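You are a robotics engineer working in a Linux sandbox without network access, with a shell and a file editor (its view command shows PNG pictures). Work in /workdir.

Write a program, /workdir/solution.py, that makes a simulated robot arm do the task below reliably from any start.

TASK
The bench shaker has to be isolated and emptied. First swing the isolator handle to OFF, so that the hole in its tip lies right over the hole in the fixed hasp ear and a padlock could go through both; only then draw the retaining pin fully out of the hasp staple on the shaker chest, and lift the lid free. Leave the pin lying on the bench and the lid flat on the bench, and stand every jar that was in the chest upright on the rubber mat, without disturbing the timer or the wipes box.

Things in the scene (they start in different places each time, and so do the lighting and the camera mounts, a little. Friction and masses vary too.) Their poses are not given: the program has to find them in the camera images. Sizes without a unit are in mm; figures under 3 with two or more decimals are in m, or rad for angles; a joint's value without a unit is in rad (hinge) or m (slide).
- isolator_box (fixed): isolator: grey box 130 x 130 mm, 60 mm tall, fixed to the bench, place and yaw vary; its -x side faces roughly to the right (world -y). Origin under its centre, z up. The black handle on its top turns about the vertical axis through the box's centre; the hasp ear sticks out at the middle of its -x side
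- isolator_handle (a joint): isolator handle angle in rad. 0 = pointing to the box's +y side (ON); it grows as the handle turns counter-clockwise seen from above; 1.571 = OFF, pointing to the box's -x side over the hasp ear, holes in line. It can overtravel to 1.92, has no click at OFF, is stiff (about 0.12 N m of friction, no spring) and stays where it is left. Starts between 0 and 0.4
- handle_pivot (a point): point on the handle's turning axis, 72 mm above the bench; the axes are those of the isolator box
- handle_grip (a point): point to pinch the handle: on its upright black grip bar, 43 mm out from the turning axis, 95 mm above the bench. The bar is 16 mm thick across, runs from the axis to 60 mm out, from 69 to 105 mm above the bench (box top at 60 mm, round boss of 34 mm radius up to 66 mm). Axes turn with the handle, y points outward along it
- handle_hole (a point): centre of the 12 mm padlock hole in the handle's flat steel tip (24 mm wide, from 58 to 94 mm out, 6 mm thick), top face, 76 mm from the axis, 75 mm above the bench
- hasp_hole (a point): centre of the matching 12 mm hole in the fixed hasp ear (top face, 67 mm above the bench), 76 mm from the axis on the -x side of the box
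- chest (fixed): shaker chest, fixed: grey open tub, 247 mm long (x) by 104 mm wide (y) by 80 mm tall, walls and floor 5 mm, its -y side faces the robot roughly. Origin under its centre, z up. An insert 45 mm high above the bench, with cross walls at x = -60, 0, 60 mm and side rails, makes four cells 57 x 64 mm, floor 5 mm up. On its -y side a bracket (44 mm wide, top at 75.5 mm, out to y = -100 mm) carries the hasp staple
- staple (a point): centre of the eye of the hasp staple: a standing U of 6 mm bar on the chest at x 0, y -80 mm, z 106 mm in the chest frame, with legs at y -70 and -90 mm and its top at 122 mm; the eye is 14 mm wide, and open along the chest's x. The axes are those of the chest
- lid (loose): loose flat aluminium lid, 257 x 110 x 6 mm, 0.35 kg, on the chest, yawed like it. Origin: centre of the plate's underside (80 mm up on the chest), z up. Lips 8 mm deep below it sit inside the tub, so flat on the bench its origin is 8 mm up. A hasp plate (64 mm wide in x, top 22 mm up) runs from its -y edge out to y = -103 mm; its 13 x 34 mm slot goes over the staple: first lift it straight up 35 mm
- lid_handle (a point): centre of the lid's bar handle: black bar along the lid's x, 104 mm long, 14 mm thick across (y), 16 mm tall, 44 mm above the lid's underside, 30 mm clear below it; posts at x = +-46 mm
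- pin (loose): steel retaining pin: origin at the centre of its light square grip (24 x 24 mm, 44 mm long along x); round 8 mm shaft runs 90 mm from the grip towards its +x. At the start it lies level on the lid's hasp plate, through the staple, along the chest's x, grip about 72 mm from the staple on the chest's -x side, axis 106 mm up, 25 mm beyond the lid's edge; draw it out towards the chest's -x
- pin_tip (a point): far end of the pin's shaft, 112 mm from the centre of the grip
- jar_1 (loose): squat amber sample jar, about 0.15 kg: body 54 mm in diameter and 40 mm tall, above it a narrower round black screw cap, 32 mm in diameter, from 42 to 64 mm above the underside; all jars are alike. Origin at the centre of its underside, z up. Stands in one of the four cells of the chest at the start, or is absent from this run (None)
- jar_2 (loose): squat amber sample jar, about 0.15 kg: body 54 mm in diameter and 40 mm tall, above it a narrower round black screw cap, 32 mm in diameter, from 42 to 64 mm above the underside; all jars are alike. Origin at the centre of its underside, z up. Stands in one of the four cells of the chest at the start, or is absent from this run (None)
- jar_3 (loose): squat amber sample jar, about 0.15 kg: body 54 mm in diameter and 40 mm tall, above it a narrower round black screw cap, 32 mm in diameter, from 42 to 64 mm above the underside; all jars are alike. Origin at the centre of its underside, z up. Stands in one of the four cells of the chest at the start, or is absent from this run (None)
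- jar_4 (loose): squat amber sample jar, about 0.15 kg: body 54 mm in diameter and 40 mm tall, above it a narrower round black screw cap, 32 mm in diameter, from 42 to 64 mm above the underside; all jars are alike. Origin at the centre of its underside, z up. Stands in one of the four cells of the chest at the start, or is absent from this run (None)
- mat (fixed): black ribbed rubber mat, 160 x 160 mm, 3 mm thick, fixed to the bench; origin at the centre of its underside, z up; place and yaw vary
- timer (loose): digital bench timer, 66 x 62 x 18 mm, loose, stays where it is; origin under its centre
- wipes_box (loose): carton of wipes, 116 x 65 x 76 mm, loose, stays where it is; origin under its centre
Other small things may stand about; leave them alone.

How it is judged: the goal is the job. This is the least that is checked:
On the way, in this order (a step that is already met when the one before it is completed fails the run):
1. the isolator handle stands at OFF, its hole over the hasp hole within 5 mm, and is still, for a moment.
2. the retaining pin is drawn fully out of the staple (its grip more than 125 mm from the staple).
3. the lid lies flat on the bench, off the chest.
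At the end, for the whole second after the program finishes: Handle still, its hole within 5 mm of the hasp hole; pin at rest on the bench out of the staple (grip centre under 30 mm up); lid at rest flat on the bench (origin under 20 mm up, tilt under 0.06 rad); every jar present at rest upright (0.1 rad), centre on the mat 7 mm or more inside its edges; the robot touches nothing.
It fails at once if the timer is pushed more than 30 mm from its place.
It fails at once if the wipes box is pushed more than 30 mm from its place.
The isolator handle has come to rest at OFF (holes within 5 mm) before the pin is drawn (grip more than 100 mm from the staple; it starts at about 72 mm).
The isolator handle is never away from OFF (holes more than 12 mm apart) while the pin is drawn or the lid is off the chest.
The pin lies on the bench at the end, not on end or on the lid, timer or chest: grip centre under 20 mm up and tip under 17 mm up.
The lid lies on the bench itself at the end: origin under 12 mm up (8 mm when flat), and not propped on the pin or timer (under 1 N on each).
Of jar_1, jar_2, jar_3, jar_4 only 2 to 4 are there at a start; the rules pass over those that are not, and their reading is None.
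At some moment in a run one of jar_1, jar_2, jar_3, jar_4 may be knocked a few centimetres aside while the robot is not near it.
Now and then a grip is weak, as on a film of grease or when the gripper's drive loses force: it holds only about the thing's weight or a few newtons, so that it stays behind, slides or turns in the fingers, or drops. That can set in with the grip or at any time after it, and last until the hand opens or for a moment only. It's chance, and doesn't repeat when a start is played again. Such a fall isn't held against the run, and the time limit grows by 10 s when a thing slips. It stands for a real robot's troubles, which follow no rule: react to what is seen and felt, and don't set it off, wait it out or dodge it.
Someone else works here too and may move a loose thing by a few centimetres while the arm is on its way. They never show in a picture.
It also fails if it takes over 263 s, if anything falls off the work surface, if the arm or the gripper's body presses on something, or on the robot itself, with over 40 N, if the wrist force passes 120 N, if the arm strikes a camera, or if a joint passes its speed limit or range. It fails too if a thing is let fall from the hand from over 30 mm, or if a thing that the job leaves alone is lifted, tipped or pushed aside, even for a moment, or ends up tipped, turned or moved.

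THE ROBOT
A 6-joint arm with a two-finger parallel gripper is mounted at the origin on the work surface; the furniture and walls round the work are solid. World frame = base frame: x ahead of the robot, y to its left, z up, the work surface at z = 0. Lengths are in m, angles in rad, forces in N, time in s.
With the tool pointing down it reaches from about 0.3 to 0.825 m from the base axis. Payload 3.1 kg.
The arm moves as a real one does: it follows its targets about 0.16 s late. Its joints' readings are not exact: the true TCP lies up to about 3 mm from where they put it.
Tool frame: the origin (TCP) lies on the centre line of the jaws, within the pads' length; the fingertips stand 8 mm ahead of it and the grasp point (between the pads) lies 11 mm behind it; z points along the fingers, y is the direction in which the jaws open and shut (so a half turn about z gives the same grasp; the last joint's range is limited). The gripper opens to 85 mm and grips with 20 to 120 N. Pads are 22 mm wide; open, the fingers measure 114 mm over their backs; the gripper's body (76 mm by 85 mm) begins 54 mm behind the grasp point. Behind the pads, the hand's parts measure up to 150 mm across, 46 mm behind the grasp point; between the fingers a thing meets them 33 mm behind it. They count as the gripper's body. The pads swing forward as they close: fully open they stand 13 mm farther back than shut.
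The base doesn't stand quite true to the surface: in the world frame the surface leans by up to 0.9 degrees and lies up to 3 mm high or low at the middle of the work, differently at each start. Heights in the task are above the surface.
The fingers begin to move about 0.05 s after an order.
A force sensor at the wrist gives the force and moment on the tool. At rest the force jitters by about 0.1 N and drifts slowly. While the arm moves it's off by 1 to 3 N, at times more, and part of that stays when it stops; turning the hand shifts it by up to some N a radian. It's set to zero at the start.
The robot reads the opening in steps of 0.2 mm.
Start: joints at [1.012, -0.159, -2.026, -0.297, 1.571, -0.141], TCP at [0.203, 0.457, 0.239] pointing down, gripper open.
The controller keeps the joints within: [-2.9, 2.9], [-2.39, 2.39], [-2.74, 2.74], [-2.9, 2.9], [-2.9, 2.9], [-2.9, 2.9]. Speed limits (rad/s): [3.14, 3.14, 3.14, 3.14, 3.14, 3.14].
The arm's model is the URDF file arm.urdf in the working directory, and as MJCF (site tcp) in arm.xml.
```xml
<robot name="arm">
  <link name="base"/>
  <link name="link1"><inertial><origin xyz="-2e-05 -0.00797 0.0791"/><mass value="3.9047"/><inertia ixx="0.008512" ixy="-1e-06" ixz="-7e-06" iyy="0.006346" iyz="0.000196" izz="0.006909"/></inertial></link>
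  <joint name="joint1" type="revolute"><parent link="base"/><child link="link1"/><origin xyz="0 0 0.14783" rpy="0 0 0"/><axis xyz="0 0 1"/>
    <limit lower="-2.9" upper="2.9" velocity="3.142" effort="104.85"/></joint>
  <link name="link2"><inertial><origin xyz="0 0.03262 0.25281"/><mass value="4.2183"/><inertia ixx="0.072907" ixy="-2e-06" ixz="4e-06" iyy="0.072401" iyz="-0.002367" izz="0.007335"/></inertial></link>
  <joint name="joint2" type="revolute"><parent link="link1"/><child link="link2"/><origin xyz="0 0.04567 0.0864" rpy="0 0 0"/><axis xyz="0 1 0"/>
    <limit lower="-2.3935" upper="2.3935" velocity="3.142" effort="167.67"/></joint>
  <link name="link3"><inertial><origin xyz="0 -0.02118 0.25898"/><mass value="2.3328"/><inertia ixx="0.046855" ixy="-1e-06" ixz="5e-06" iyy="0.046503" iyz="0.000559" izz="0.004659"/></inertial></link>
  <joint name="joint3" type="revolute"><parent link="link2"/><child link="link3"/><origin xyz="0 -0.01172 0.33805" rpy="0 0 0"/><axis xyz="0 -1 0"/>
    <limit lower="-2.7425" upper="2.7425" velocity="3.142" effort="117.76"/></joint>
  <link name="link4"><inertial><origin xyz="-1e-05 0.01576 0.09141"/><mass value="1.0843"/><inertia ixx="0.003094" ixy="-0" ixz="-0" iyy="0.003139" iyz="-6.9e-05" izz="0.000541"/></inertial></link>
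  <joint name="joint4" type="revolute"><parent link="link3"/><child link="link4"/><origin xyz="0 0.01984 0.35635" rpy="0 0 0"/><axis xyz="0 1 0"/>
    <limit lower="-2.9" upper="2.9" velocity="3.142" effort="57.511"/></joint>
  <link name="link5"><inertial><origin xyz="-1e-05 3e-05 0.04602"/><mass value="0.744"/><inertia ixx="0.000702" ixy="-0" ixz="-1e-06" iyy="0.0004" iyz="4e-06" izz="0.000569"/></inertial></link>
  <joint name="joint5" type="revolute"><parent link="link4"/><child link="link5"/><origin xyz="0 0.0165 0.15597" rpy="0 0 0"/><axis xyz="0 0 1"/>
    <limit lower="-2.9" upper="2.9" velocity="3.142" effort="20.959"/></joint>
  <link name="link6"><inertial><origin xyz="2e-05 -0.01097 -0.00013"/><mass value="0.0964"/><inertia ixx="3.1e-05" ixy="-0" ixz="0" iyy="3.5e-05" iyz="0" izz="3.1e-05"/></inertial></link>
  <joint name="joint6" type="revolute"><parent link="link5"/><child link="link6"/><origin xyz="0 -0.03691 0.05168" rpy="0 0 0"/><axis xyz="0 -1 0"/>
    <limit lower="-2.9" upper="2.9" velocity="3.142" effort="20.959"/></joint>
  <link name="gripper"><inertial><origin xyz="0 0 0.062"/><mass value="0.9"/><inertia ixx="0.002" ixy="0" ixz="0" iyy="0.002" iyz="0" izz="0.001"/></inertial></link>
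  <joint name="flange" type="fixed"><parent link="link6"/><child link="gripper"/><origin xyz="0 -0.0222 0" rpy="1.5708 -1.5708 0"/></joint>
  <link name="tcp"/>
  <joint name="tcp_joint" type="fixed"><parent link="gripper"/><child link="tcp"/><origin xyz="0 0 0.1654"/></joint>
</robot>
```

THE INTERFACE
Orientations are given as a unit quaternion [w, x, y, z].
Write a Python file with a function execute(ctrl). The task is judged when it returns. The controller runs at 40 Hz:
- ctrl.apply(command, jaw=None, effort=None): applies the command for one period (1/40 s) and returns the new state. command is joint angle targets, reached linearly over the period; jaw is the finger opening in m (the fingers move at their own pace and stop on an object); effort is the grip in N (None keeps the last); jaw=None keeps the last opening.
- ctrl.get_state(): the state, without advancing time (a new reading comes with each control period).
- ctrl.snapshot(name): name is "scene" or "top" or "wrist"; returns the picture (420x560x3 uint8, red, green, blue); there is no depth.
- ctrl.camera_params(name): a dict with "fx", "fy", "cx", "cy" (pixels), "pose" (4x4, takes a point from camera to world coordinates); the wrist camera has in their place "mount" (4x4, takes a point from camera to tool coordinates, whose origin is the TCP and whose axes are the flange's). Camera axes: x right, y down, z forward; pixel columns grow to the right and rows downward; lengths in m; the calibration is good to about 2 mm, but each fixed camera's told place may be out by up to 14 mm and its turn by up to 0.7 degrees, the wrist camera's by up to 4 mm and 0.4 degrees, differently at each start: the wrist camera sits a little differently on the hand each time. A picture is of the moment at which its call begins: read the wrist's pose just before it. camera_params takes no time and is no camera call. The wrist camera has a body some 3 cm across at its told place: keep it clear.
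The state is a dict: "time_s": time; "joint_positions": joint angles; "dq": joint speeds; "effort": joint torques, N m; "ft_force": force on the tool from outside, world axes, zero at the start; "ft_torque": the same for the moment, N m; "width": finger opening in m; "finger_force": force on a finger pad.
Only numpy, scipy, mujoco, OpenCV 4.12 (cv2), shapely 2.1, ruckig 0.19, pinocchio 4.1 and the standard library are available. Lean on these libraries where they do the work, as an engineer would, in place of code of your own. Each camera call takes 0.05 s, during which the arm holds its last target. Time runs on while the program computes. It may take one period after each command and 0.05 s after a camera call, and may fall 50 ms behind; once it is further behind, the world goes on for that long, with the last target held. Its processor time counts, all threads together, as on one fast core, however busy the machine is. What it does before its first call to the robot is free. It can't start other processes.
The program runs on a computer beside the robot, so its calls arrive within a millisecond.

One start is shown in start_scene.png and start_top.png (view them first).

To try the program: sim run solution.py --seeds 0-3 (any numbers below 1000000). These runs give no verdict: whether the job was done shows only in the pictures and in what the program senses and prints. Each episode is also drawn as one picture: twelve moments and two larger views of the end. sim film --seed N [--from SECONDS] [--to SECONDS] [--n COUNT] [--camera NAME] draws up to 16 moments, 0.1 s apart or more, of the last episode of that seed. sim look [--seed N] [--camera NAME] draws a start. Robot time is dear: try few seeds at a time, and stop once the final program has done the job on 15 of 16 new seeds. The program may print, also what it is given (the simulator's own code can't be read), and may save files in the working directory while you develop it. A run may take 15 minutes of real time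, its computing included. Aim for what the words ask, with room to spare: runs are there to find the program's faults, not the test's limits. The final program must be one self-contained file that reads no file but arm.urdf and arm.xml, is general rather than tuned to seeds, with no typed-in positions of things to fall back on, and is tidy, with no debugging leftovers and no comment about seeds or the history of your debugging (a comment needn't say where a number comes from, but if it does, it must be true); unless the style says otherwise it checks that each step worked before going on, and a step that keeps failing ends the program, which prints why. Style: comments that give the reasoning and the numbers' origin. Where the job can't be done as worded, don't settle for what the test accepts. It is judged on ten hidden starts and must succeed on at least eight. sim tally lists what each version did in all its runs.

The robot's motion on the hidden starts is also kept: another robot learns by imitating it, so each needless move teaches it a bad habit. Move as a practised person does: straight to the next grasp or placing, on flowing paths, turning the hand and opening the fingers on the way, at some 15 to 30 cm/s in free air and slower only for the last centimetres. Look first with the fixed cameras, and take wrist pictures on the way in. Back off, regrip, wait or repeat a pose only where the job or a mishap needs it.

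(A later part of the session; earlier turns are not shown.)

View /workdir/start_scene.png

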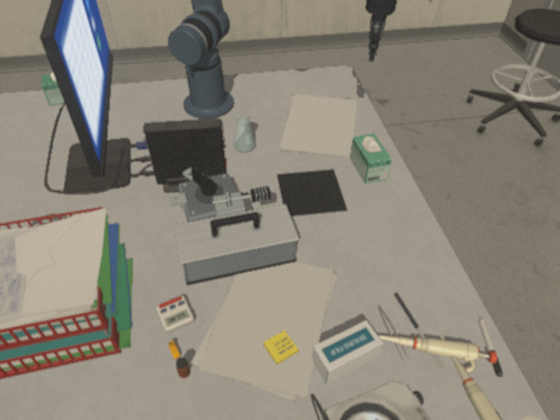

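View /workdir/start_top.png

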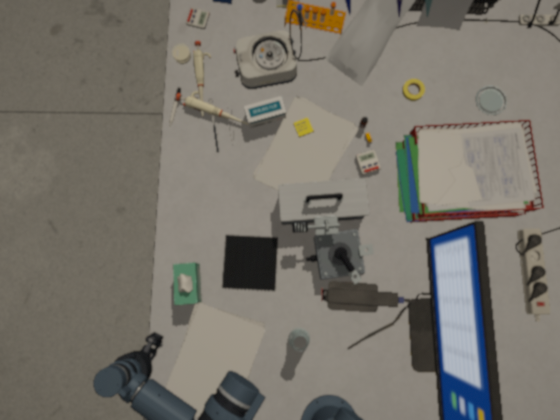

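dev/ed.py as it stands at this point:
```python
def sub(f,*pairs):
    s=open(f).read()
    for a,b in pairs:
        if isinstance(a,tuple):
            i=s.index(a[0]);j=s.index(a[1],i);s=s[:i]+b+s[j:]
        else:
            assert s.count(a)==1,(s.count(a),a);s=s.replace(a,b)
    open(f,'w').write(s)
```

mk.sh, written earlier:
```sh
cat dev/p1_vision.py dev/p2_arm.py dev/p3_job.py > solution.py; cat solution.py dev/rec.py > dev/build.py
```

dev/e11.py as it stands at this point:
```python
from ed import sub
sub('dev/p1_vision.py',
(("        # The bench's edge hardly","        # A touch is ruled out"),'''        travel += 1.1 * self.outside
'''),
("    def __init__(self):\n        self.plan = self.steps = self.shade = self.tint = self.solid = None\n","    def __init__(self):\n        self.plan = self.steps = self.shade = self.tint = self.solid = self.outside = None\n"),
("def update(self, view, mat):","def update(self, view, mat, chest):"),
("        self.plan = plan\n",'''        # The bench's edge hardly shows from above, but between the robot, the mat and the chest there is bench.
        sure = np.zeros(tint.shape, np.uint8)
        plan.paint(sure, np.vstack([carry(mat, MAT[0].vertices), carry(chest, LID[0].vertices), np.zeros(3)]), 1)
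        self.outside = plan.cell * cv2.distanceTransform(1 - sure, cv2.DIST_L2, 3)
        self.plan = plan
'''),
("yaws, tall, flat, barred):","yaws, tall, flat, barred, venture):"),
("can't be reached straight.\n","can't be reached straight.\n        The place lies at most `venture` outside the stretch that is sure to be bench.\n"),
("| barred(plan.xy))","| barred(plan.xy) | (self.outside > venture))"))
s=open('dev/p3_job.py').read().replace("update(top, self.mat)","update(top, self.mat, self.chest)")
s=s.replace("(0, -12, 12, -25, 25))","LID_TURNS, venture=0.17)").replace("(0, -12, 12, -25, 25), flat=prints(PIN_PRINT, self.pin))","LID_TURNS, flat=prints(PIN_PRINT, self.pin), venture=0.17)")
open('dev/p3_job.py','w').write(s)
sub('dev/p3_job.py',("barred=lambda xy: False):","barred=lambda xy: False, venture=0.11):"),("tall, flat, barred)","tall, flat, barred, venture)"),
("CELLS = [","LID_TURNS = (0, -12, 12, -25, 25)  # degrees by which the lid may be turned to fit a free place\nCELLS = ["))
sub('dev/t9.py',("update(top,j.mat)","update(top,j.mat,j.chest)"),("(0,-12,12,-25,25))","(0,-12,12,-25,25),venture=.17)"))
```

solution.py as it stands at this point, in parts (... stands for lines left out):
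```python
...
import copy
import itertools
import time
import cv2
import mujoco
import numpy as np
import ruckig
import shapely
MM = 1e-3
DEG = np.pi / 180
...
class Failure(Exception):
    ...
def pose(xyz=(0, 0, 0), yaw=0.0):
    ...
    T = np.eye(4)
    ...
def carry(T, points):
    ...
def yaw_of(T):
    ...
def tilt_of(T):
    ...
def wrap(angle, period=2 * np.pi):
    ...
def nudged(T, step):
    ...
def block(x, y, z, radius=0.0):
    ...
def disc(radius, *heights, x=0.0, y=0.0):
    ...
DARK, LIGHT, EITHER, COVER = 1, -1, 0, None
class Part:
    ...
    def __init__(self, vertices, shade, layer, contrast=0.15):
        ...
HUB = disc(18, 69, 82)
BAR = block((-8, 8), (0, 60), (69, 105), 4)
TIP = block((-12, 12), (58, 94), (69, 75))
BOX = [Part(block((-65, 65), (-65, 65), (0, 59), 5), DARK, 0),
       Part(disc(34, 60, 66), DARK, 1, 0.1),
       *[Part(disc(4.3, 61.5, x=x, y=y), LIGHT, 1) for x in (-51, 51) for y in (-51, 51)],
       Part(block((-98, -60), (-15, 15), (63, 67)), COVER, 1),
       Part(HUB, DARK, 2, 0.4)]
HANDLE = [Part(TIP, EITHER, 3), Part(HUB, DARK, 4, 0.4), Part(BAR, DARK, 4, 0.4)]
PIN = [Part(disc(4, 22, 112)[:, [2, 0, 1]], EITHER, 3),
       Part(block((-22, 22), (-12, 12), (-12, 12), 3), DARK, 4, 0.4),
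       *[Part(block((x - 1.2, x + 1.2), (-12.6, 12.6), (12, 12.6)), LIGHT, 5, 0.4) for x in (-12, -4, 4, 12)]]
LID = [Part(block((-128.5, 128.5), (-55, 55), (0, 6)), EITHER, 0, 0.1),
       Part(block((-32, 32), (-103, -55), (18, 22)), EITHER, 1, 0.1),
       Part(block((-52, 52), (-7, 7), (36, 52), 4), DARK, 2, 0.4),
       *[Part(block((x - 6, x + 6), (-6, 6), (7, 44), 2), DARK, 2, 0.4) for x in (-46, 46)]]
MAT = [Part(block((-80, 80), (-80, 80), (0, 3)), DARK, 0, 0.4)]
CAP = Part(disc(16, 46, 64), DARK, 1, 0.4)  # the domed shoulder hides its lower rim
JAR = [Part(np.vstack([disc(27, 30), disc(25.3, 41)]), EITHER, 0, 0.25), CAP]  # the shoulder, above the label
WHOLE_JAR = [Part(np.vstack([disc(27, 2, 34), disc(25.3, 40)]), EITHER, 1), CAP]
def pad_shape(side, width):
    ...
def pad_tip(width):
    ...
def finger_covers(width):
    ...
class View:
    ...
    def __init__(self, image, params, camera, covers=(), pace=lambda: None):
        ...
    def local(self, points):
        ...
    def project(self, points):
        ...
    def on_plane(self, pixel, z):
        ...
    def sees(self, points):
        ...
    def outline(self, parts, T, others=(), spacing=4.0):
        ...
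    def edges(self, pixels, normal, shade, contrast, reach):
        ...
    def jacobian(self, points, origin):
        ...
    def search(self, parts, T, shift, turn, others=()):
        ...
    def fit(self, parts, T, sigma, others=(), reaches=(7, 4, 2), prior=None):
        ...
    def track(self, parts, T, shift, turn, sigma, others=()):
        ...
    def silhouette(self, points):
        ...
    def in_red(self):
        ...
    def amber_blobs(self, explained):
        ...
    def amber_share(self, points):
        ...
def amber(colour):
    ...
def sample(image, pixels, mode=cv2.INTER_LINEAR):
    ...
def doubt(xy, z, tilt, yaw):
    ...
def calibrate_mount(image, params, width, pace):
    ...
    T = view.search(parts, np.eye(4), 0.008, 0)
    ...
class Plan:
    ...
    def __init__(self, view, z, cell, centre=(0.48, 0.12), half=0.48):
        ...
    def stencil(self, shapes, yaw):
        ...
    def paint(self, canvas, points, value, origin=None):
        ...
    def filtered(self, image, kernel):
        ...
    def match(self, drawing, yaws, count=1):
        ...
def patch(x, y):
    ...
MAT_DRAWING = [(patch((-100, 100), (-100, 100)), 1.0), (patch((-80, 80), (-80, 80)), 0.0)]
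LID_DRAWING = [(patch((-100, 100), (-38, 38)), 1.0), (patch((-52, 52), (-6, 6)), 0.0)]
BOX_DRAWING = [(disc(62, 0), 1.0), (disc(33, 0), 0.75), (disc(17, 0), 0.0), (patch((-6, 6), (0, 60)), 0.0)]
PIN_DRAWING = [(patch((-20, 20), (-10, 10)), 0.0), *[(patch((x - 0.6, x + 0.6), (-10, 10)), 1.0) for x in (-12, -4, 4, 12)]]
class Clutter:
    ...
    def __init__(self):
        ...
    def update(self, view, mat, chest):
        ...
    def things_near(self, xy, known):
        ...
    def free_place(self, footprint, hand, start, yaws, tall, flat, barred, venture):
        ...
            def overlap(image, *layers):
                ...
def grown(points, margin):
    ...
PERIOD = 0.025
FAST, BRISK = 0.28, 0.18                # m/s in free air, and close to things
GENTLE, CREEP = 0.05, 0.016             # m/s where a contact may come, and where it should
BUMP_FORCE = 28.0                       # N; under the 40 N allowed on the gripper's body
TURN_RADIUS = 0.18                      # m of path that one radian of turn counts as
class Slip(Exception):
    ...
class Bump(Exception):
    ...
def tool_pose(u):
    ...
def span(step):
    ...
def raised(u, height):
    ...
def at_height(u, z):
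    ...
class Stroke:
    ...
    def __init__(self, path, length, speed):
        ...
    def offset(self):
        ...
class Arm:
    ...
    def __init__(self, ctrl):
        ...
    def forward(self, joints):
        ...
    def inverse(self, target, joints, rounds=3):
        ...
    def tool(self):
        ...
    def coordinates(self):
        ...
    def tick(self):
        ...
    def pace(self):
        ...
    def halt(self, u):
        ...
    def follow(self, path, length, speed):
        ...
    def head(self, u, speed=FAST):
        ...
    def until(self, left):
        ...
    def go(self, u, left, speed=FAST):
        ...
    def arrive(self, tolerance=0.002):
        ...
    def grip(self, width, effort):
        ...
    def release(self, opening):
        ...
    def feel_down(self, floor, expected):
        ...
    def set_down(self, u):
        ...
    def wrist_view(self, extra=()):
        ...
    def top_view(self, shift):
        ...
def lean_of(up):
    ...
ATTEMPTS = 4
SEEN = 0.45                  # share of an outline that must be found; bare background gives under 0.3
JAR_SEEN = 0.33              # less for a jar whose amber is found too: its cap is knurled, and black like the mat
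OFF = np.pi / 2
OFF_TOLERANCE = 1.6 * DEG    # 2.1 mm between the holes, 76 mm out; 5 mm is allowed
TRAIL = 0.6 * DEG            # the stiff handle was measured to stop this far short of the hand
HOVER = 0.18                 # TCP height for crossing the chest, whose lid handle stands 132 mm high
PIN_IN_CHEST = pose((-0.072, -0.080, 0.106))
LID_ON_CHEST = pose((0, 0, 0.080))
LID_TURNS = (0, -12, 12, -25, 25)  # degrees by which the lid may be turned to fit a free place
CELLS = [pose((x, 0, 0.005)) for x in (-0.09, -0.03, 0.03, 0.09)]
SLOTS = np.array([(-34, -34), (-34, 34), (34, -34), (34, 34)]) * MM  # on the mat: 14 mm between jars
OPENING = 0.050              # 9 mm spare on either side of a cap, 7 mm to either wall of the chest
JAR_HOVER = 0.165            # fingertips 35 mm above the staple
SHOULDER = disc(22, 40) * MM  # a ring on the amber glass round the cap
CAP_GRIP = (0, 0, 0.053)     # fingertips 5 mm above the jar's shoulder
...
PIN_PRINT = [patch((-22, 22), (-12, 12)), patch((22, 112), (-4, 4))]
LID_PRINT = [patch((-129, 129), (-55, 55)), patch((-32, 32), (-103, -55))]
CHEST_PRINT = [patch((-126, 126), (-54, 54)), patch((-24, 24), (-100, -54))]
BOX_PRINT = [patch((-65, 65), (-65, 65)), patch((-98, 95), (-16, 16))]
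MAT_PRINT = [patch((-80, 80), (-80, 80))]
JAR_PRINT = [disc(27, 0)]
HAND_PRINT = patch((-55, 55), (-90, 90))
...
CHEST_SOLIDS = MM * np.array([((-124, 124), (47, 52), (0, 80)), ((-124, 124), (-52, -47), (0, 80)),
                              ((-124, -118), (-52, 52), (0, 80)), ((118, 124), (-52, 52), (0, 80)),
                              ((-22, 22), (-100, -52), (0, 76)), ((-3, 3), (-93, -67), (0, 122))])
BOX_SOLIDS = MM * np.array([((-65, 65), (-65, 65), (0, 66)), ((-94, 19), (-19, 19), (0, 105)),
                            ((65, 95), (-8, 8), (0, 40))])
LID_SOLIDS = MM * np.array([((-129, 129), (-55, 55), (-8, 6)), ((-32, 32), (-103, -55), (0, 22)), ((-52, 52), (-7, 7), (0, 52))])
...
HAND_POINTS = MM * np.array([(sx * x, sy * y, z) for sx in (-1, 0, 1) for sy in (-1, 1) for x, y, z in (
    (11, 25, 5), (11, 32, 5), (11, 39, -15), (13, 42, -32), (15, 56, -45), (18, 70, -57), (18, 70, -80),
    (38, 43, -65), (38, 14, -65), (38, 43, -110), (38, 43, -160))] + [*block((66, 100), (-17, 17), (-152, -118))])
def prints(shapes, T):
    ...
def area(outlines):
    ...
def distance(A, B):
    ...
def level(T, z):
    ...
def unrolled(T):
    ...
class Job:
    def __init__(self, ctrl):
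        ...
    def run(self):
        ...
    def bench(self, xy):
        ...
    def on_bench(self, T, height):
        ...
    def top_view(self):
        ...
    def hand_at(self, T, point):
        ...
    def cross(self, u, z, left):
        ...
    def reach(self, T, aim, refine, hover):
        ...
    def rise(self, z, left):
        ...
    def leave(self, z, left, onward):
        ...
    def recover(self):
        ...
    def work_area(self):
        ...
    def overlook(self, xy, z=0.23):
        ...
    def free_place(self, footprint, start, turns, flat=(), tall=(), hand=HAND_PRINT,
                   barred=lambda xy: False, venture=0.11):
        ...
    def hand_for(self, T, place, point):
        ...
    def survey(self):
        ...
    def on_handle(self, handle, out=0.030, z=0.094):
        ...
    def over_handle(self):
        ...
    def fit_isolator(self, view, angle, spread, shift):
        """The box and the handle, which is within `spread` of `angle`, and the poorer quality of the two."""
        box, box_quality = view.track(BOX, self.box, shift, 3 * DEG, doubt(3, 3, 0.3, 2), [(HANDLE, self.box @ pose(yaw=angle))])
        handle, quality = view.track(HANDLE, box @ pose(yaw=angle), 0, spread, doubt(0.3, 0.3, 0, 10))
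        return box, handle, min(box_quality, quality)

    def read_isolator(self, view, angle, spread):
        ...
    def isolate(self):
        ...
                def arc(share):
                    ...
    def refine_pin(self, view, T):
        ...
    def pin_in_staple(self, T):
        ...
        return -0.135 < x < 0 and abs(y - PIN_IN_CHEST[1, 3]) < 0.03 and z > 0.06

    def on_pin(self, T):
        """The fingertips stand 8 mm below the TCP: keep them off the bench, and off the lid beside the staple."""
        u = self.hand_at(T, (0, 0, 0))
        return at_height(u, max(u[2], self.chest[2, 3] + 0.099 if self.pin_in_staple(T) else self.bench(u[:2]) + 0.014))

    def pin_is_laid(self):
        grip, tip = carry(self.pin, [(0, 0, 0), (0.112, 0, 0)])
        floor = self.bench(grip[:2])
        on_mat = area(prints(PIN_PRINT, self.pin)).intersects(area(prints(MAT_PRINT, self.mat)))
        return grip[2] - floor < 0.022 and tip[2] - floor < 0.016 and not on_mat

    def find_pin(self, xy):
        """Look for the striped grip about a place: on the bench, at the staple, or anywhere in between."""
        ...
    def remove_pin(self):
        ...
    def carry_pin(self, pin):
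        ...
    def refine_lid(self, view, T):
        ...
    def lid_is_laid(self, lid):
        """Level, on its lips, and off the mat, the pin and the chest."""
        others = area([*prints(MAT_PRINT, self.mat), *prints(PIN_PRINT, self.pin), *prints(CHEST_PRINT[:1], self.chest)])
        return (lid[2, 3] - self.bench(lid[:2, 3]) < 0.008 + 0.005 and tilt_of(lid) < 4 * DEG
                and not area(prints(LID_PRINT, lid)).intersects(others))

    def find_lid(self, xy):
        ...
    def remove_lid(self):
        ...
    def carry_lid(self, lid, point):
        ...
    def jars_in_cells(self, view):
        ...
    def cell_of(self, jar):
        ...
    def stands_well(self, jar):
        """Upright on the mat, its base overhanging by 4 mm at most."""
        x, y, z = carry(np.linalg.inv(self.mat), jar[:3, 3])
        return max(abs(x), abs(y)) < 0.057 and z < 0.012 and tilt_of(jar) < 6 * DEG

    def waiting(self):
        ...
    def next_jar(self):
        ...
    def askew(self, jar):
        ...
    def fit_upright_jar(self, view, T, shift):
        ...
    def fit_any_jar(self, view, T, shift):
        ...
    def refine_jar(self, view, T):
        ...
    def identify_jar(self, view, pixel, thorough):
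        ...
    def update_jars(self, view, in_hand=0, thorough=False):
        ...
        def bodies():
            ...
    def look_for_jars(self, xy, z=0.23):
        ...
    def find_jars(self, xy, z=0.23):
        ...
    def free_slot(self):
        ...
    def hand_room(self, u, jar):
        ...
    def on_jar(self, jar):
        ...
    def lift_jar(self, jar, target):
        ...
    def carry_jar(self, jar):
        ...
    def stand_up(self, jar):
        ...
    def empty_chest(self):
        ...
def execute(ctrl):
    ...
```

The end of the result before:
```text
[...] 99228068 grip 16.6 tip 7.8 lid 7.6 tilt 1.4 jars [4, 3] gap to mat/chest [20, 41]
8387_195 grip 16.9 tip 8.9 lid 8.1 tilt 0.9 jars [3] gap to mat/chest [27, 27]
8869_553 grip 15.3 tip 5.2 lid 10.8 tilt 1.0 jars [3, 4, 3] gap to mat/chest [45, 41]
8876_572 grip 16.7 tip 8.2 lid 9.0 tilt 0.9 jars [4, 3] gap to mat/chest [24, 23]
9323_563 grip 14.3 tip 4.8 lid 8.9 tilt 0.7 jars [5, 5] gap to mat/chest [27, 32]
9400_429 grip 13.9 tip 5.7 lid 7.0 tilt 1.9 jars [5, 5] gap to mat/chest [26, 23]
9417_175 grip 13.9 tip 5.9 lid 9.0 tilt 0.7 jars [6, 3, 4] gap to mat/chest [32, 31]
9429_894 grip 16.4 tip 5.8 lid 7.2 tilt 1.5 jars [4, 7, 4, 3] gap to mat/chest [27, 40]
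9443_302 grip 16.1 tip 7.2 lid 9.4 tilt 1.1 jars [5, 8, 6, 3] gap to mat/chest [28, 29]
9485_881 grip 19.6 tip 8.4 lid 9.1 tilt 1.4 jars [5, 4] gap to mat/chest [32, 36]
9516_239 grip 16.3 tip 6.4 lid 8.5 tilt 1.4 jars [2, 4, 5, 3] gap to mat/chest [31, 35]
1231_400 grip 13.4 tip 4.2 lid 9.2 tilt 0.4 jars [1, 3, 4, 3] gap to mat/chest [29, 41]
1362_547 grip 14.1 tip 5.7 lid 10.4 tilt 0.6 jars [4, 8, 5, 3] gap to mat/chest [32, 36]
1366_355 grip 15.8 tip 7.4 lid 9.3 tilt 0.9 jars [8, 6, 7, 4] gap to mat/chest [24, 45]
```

```bash
cd /workdir && cat > dev/e14.py <<'E'
from ed import sub
sub('dev/p3_job.py',
('''    def pin_is_laid(self):
''','''    def pin_is_laid(self):
        """Flat on the bench, its grip is 12 mm up and its tip 4 mm; pictures put them up to 8 mm higher."""
'''),
('grip[2] - floor < 0.022','grip[2] - floor < 0.024'),
('< 0.008 + 0.005 and','< 0.008 + 0.007 and'),
('< 0.057 and z < 0.012','< 0.057 and z < 0.015'),
('''        box, box_quality = view.track(BOX, self.box, shift, 3 * DEG, doubt(3, 3, 0.3, 2), [(HANDLE, self.box @ pose(yaw=angle))])
''','''        in_front = [(HANDLE, self.box @ pose(yaw=angle))]
        box, box_quality = view.track(BOX, self.box, shift, 3 * DEG, doubt(3, 3, 0.3, 2), in_front)
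'''))
E
python dev/e14.py && sh dev/mk.sh && md5sum solution.py && sim run solution.py --seeds 300-303
```

```text
3992809ec15e13ccce09d8be3aa3a5b6  solution.py
seed 300: ran (55.58 s)
  peaks (forces smoothed over 0.04 s; joint_speed as a share of its limit): {'wrist_N': 46.41, 'joint_speed': 0.44}
  printed:
    Done: isolator OFF, pin and lid on the bench, 4 jars on the mat.
seed 301: ran (50.23 s)
  peaks (forces smoothed over 0.04 s; joint_speed as a share of its limit): {'wrist_N': 16.42, 'joint_speed': 0.44}
  printed:
    Done: isolator OFF, pin and lid on the bench, 4 jars on the mat.
seed 302: ran (55.5 s)
  peaks (forces smoothed over 0.04 s; joint_speed as a share of its limit): {'wrist_N': 17.19, 'joint_speed': 0.44}
  printed:
    Done: isolator OFF, pin and lid on the bench, 4 jars on the mat.
seed 303: ran (51.45 s)
  peaks (forces smoothed over 0.04 s; joint_speed as a share of its limit): {'wrist_N': 13.53, 'joint_speed': 0.42}
  printed:
    Done: isolator OFF, pin and lid on the bench, 4 jars on the mat.
seed 300 drawn, picture: /workdir/pics/film_47_300.png
seed 301 drawn, picture: /workdir/pics/film_47_301.png
seed 302 drawn, picture: /workdir/pics/film_47_302.png
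seed 303 drawn, picture: /workdir/pics/film_47_303.png
4 run
```

View /workdir/pics/film_47_300.png

View /workdir/pics/film_47_302.png

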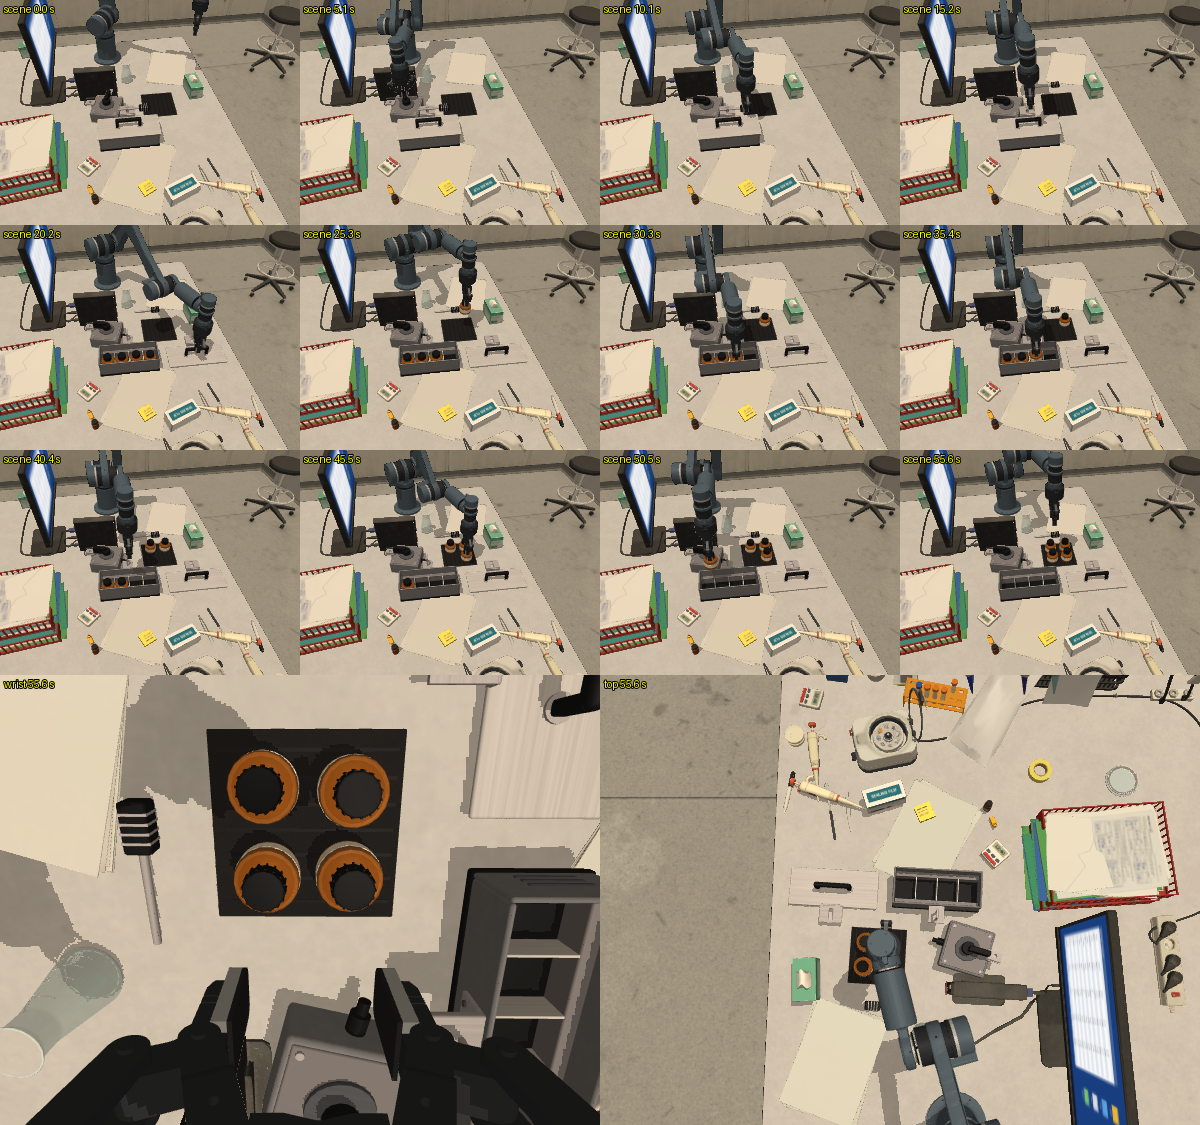

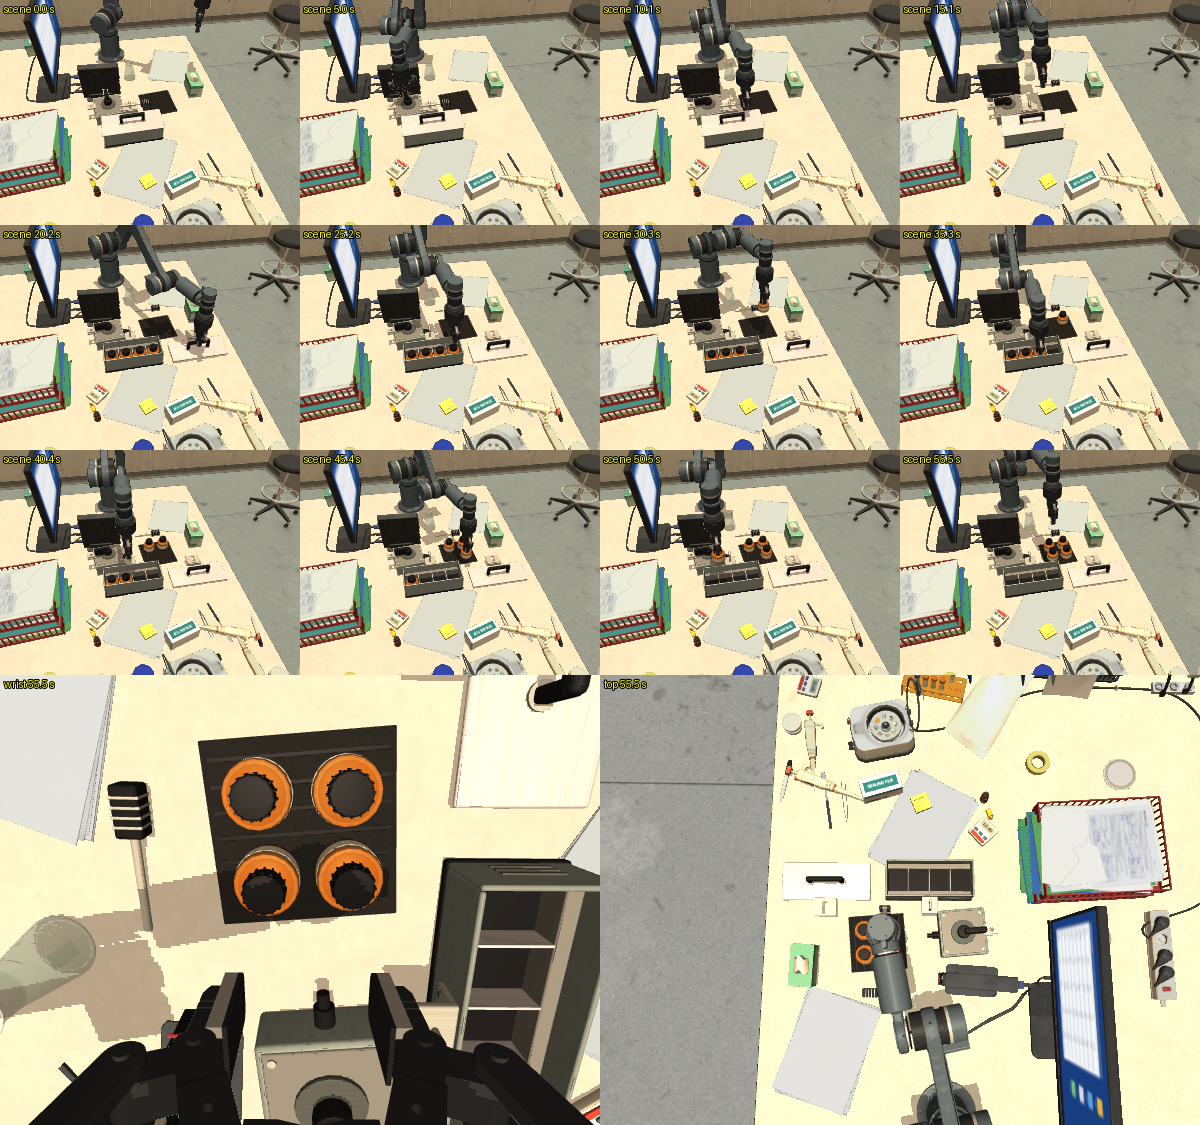

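```bash
cd /workdir && sim film --seed 300 --from 28.5 --to 34.5 --n 16 --camera wrist; sim film --seed 302 --from 21 --to 28.5 --n 16 --camera wrist
```

```text
picture: /workdir/pics/part_11_300.png
picture: /workdir/pics/part_12_302.png
```

View /workdir/pics/part_11_300.png

View /workdir/pics/part_12_302.png

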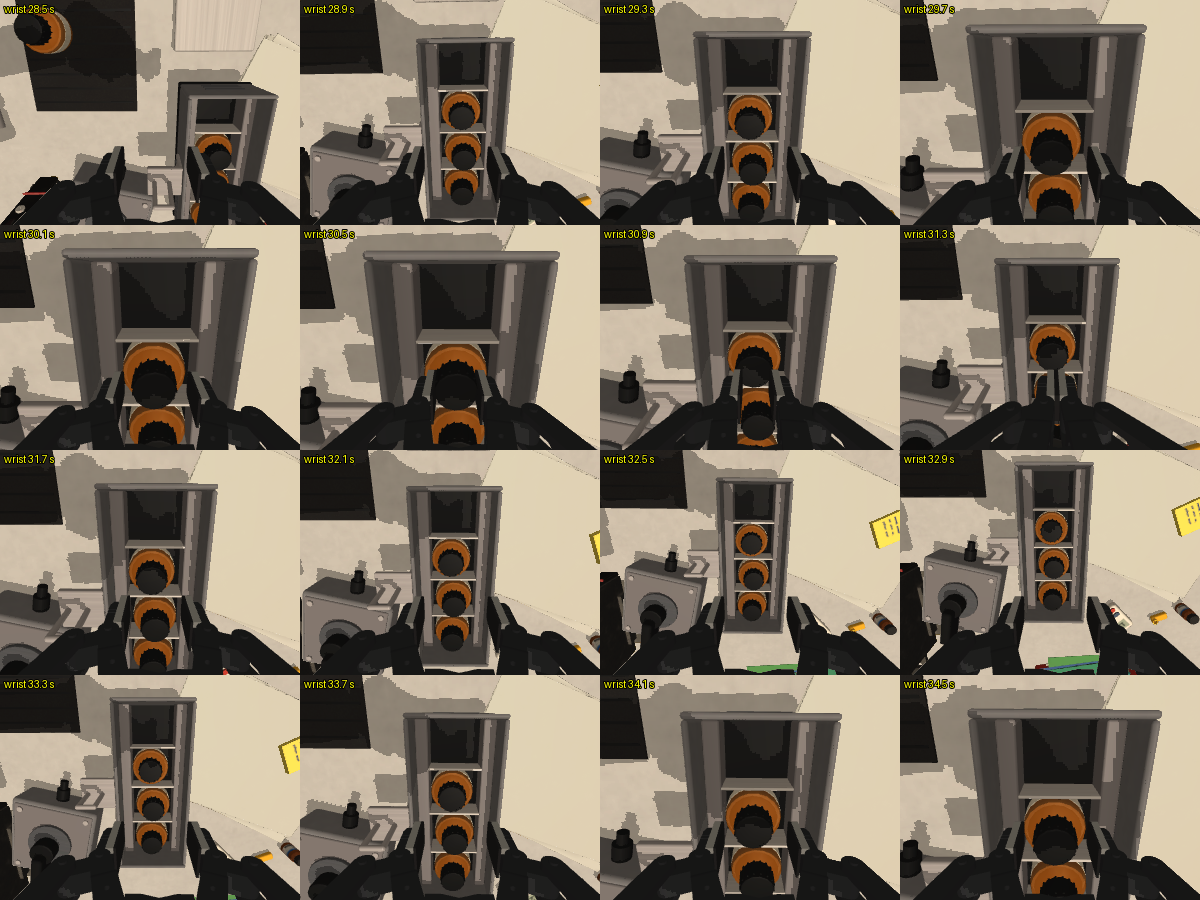

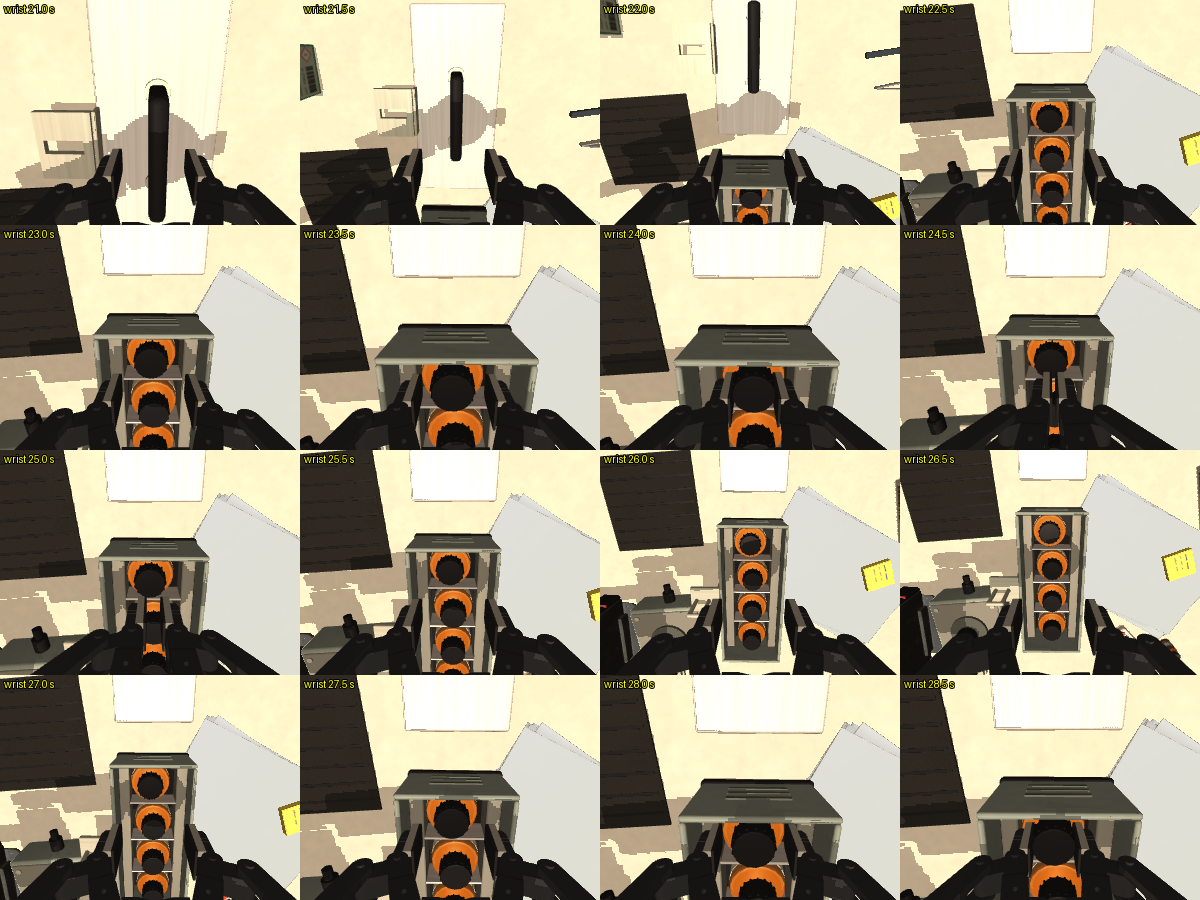

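```bash
cd /workdir && sim run dev/build.py --seeds 300 && python dev/plot.py -1; cat dev/plot.py
```

View /tmp/p.png

```text
seed 300: ran (51.15 s, 0.07 s of it while the program computed)
  peaks (forces smoothed over 0.04 s; joint_speed as a share of its limit): {'wrist_N': 46.41, 'joint_speed': 0.44}
  printed:
    7.5 isolate 90.65
    13.6 remove_pin [313.  227.2  10.1] yaw -93.96 tilt [-1.  -4.6]
    21.1 remove_lid ('[648.7 342.6   5.4] yaw -93.84 tilt [0.2 1. ]', 4)
    49.7 find_jars ['[417.2 183.   -1.3] yaw -0.00 tilt [-0.  0.]', '[422.1 250.1   0.5] yaw -0.00 tilt [-0.  0.]', '[489.3 246.1   1.5] yaw 0.00 tilt [-0.  0.]', '[484.6 179.3   0.9] yaw 0.00 tilt [-0. -0.]']
    49.7 empty_chest [[-33.0, -33.0, 1.0], [-32.0, 35.0, 3.0], [35.0, 35.0, 4.0], [35.0, -32.0, 4.0]]
    Done: isolator OFF, pin and lid on the bench, 4 jars on the mat.
    data/run_1799231786_788.pkl
seed 300 drawn, picture: /workdir/pics/film_48_300.png
1 run
import sys;from viz import *
f=sorted(glob.glob('data/run_*'))[int(sys.argv[1]) if len(sys.argv)>1 else -1];R=pickle.load(open(f,'rb'));L=R['log']
t=np.array([l[0]['time_s'] for l in L]);P=np.array([l[2] for l in L]);C=np.array([l[1] for l in L]);F=np.array([l[0]['ft_force'] for l in L])
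V=np.r_[0,np.linalg.norm(np.diff(P,axis=0),axis=1)/np.diff(t)]
dev=np.array([np.min(np.linalg.norm((lambda c:(c[:-1,None]+np.linspace(0,1,12)[:,None]*(c[1:]-c[:-1])[:,None]).reshape(-1,3))(C[max(0,i-16):i+2,:3])-P[i],axis=1)) for i in range(len(t))])
rows=[('speed 0-.4',[V],0,.4),('z 0-.25',[P[:,2],C[:,2]],0,.25),('F +-20',F.T,-20,20),('width mm/ff 0-100',[np.array([l[0]['width']*1e3 for l in L]),np.array([l[0]['finger_force'] for l in L])],0,100),('path dev 0-10mm',[dev],0,.01)]
W,H=1900,200;im=np.full((H*len(rows),W,3),255,'u1');k=W/t[-1]
for s in range(int(t[-1])+1): cv2.line(im,(int(s*k),0),(int(s*k),2000),(225,)*3);cv2.putText(im,str(s),(int(s*k),H*len(rows)-3),0,.4,0)
for r,(n,ys,a,b) in enumerate(rows):
    for g in range(4): cv2.line(im,(0,r*H+g*50),(W,r*H+g*50),(0,0,0) if g==0 else (225,)*3)
    cv2.putText(im,n,(3,r*H+14),0,.5,0)
    for y,c in zip(ys,[(0,0,220),(0,150,0),(220,0,0)]): cv2.polylines(im,[np.c_[t*k,r*H+H*(1-np.clip((y-a)/(b-a),0,1))].astype('i4')],False,c,1,cv2.LINE_AA)
for v in R['views']: cv2.circle(im,(int(v[4]*k),5),3,(255,0,255),-1)
cv2.imwrite('/tmp/p.png',im)
```

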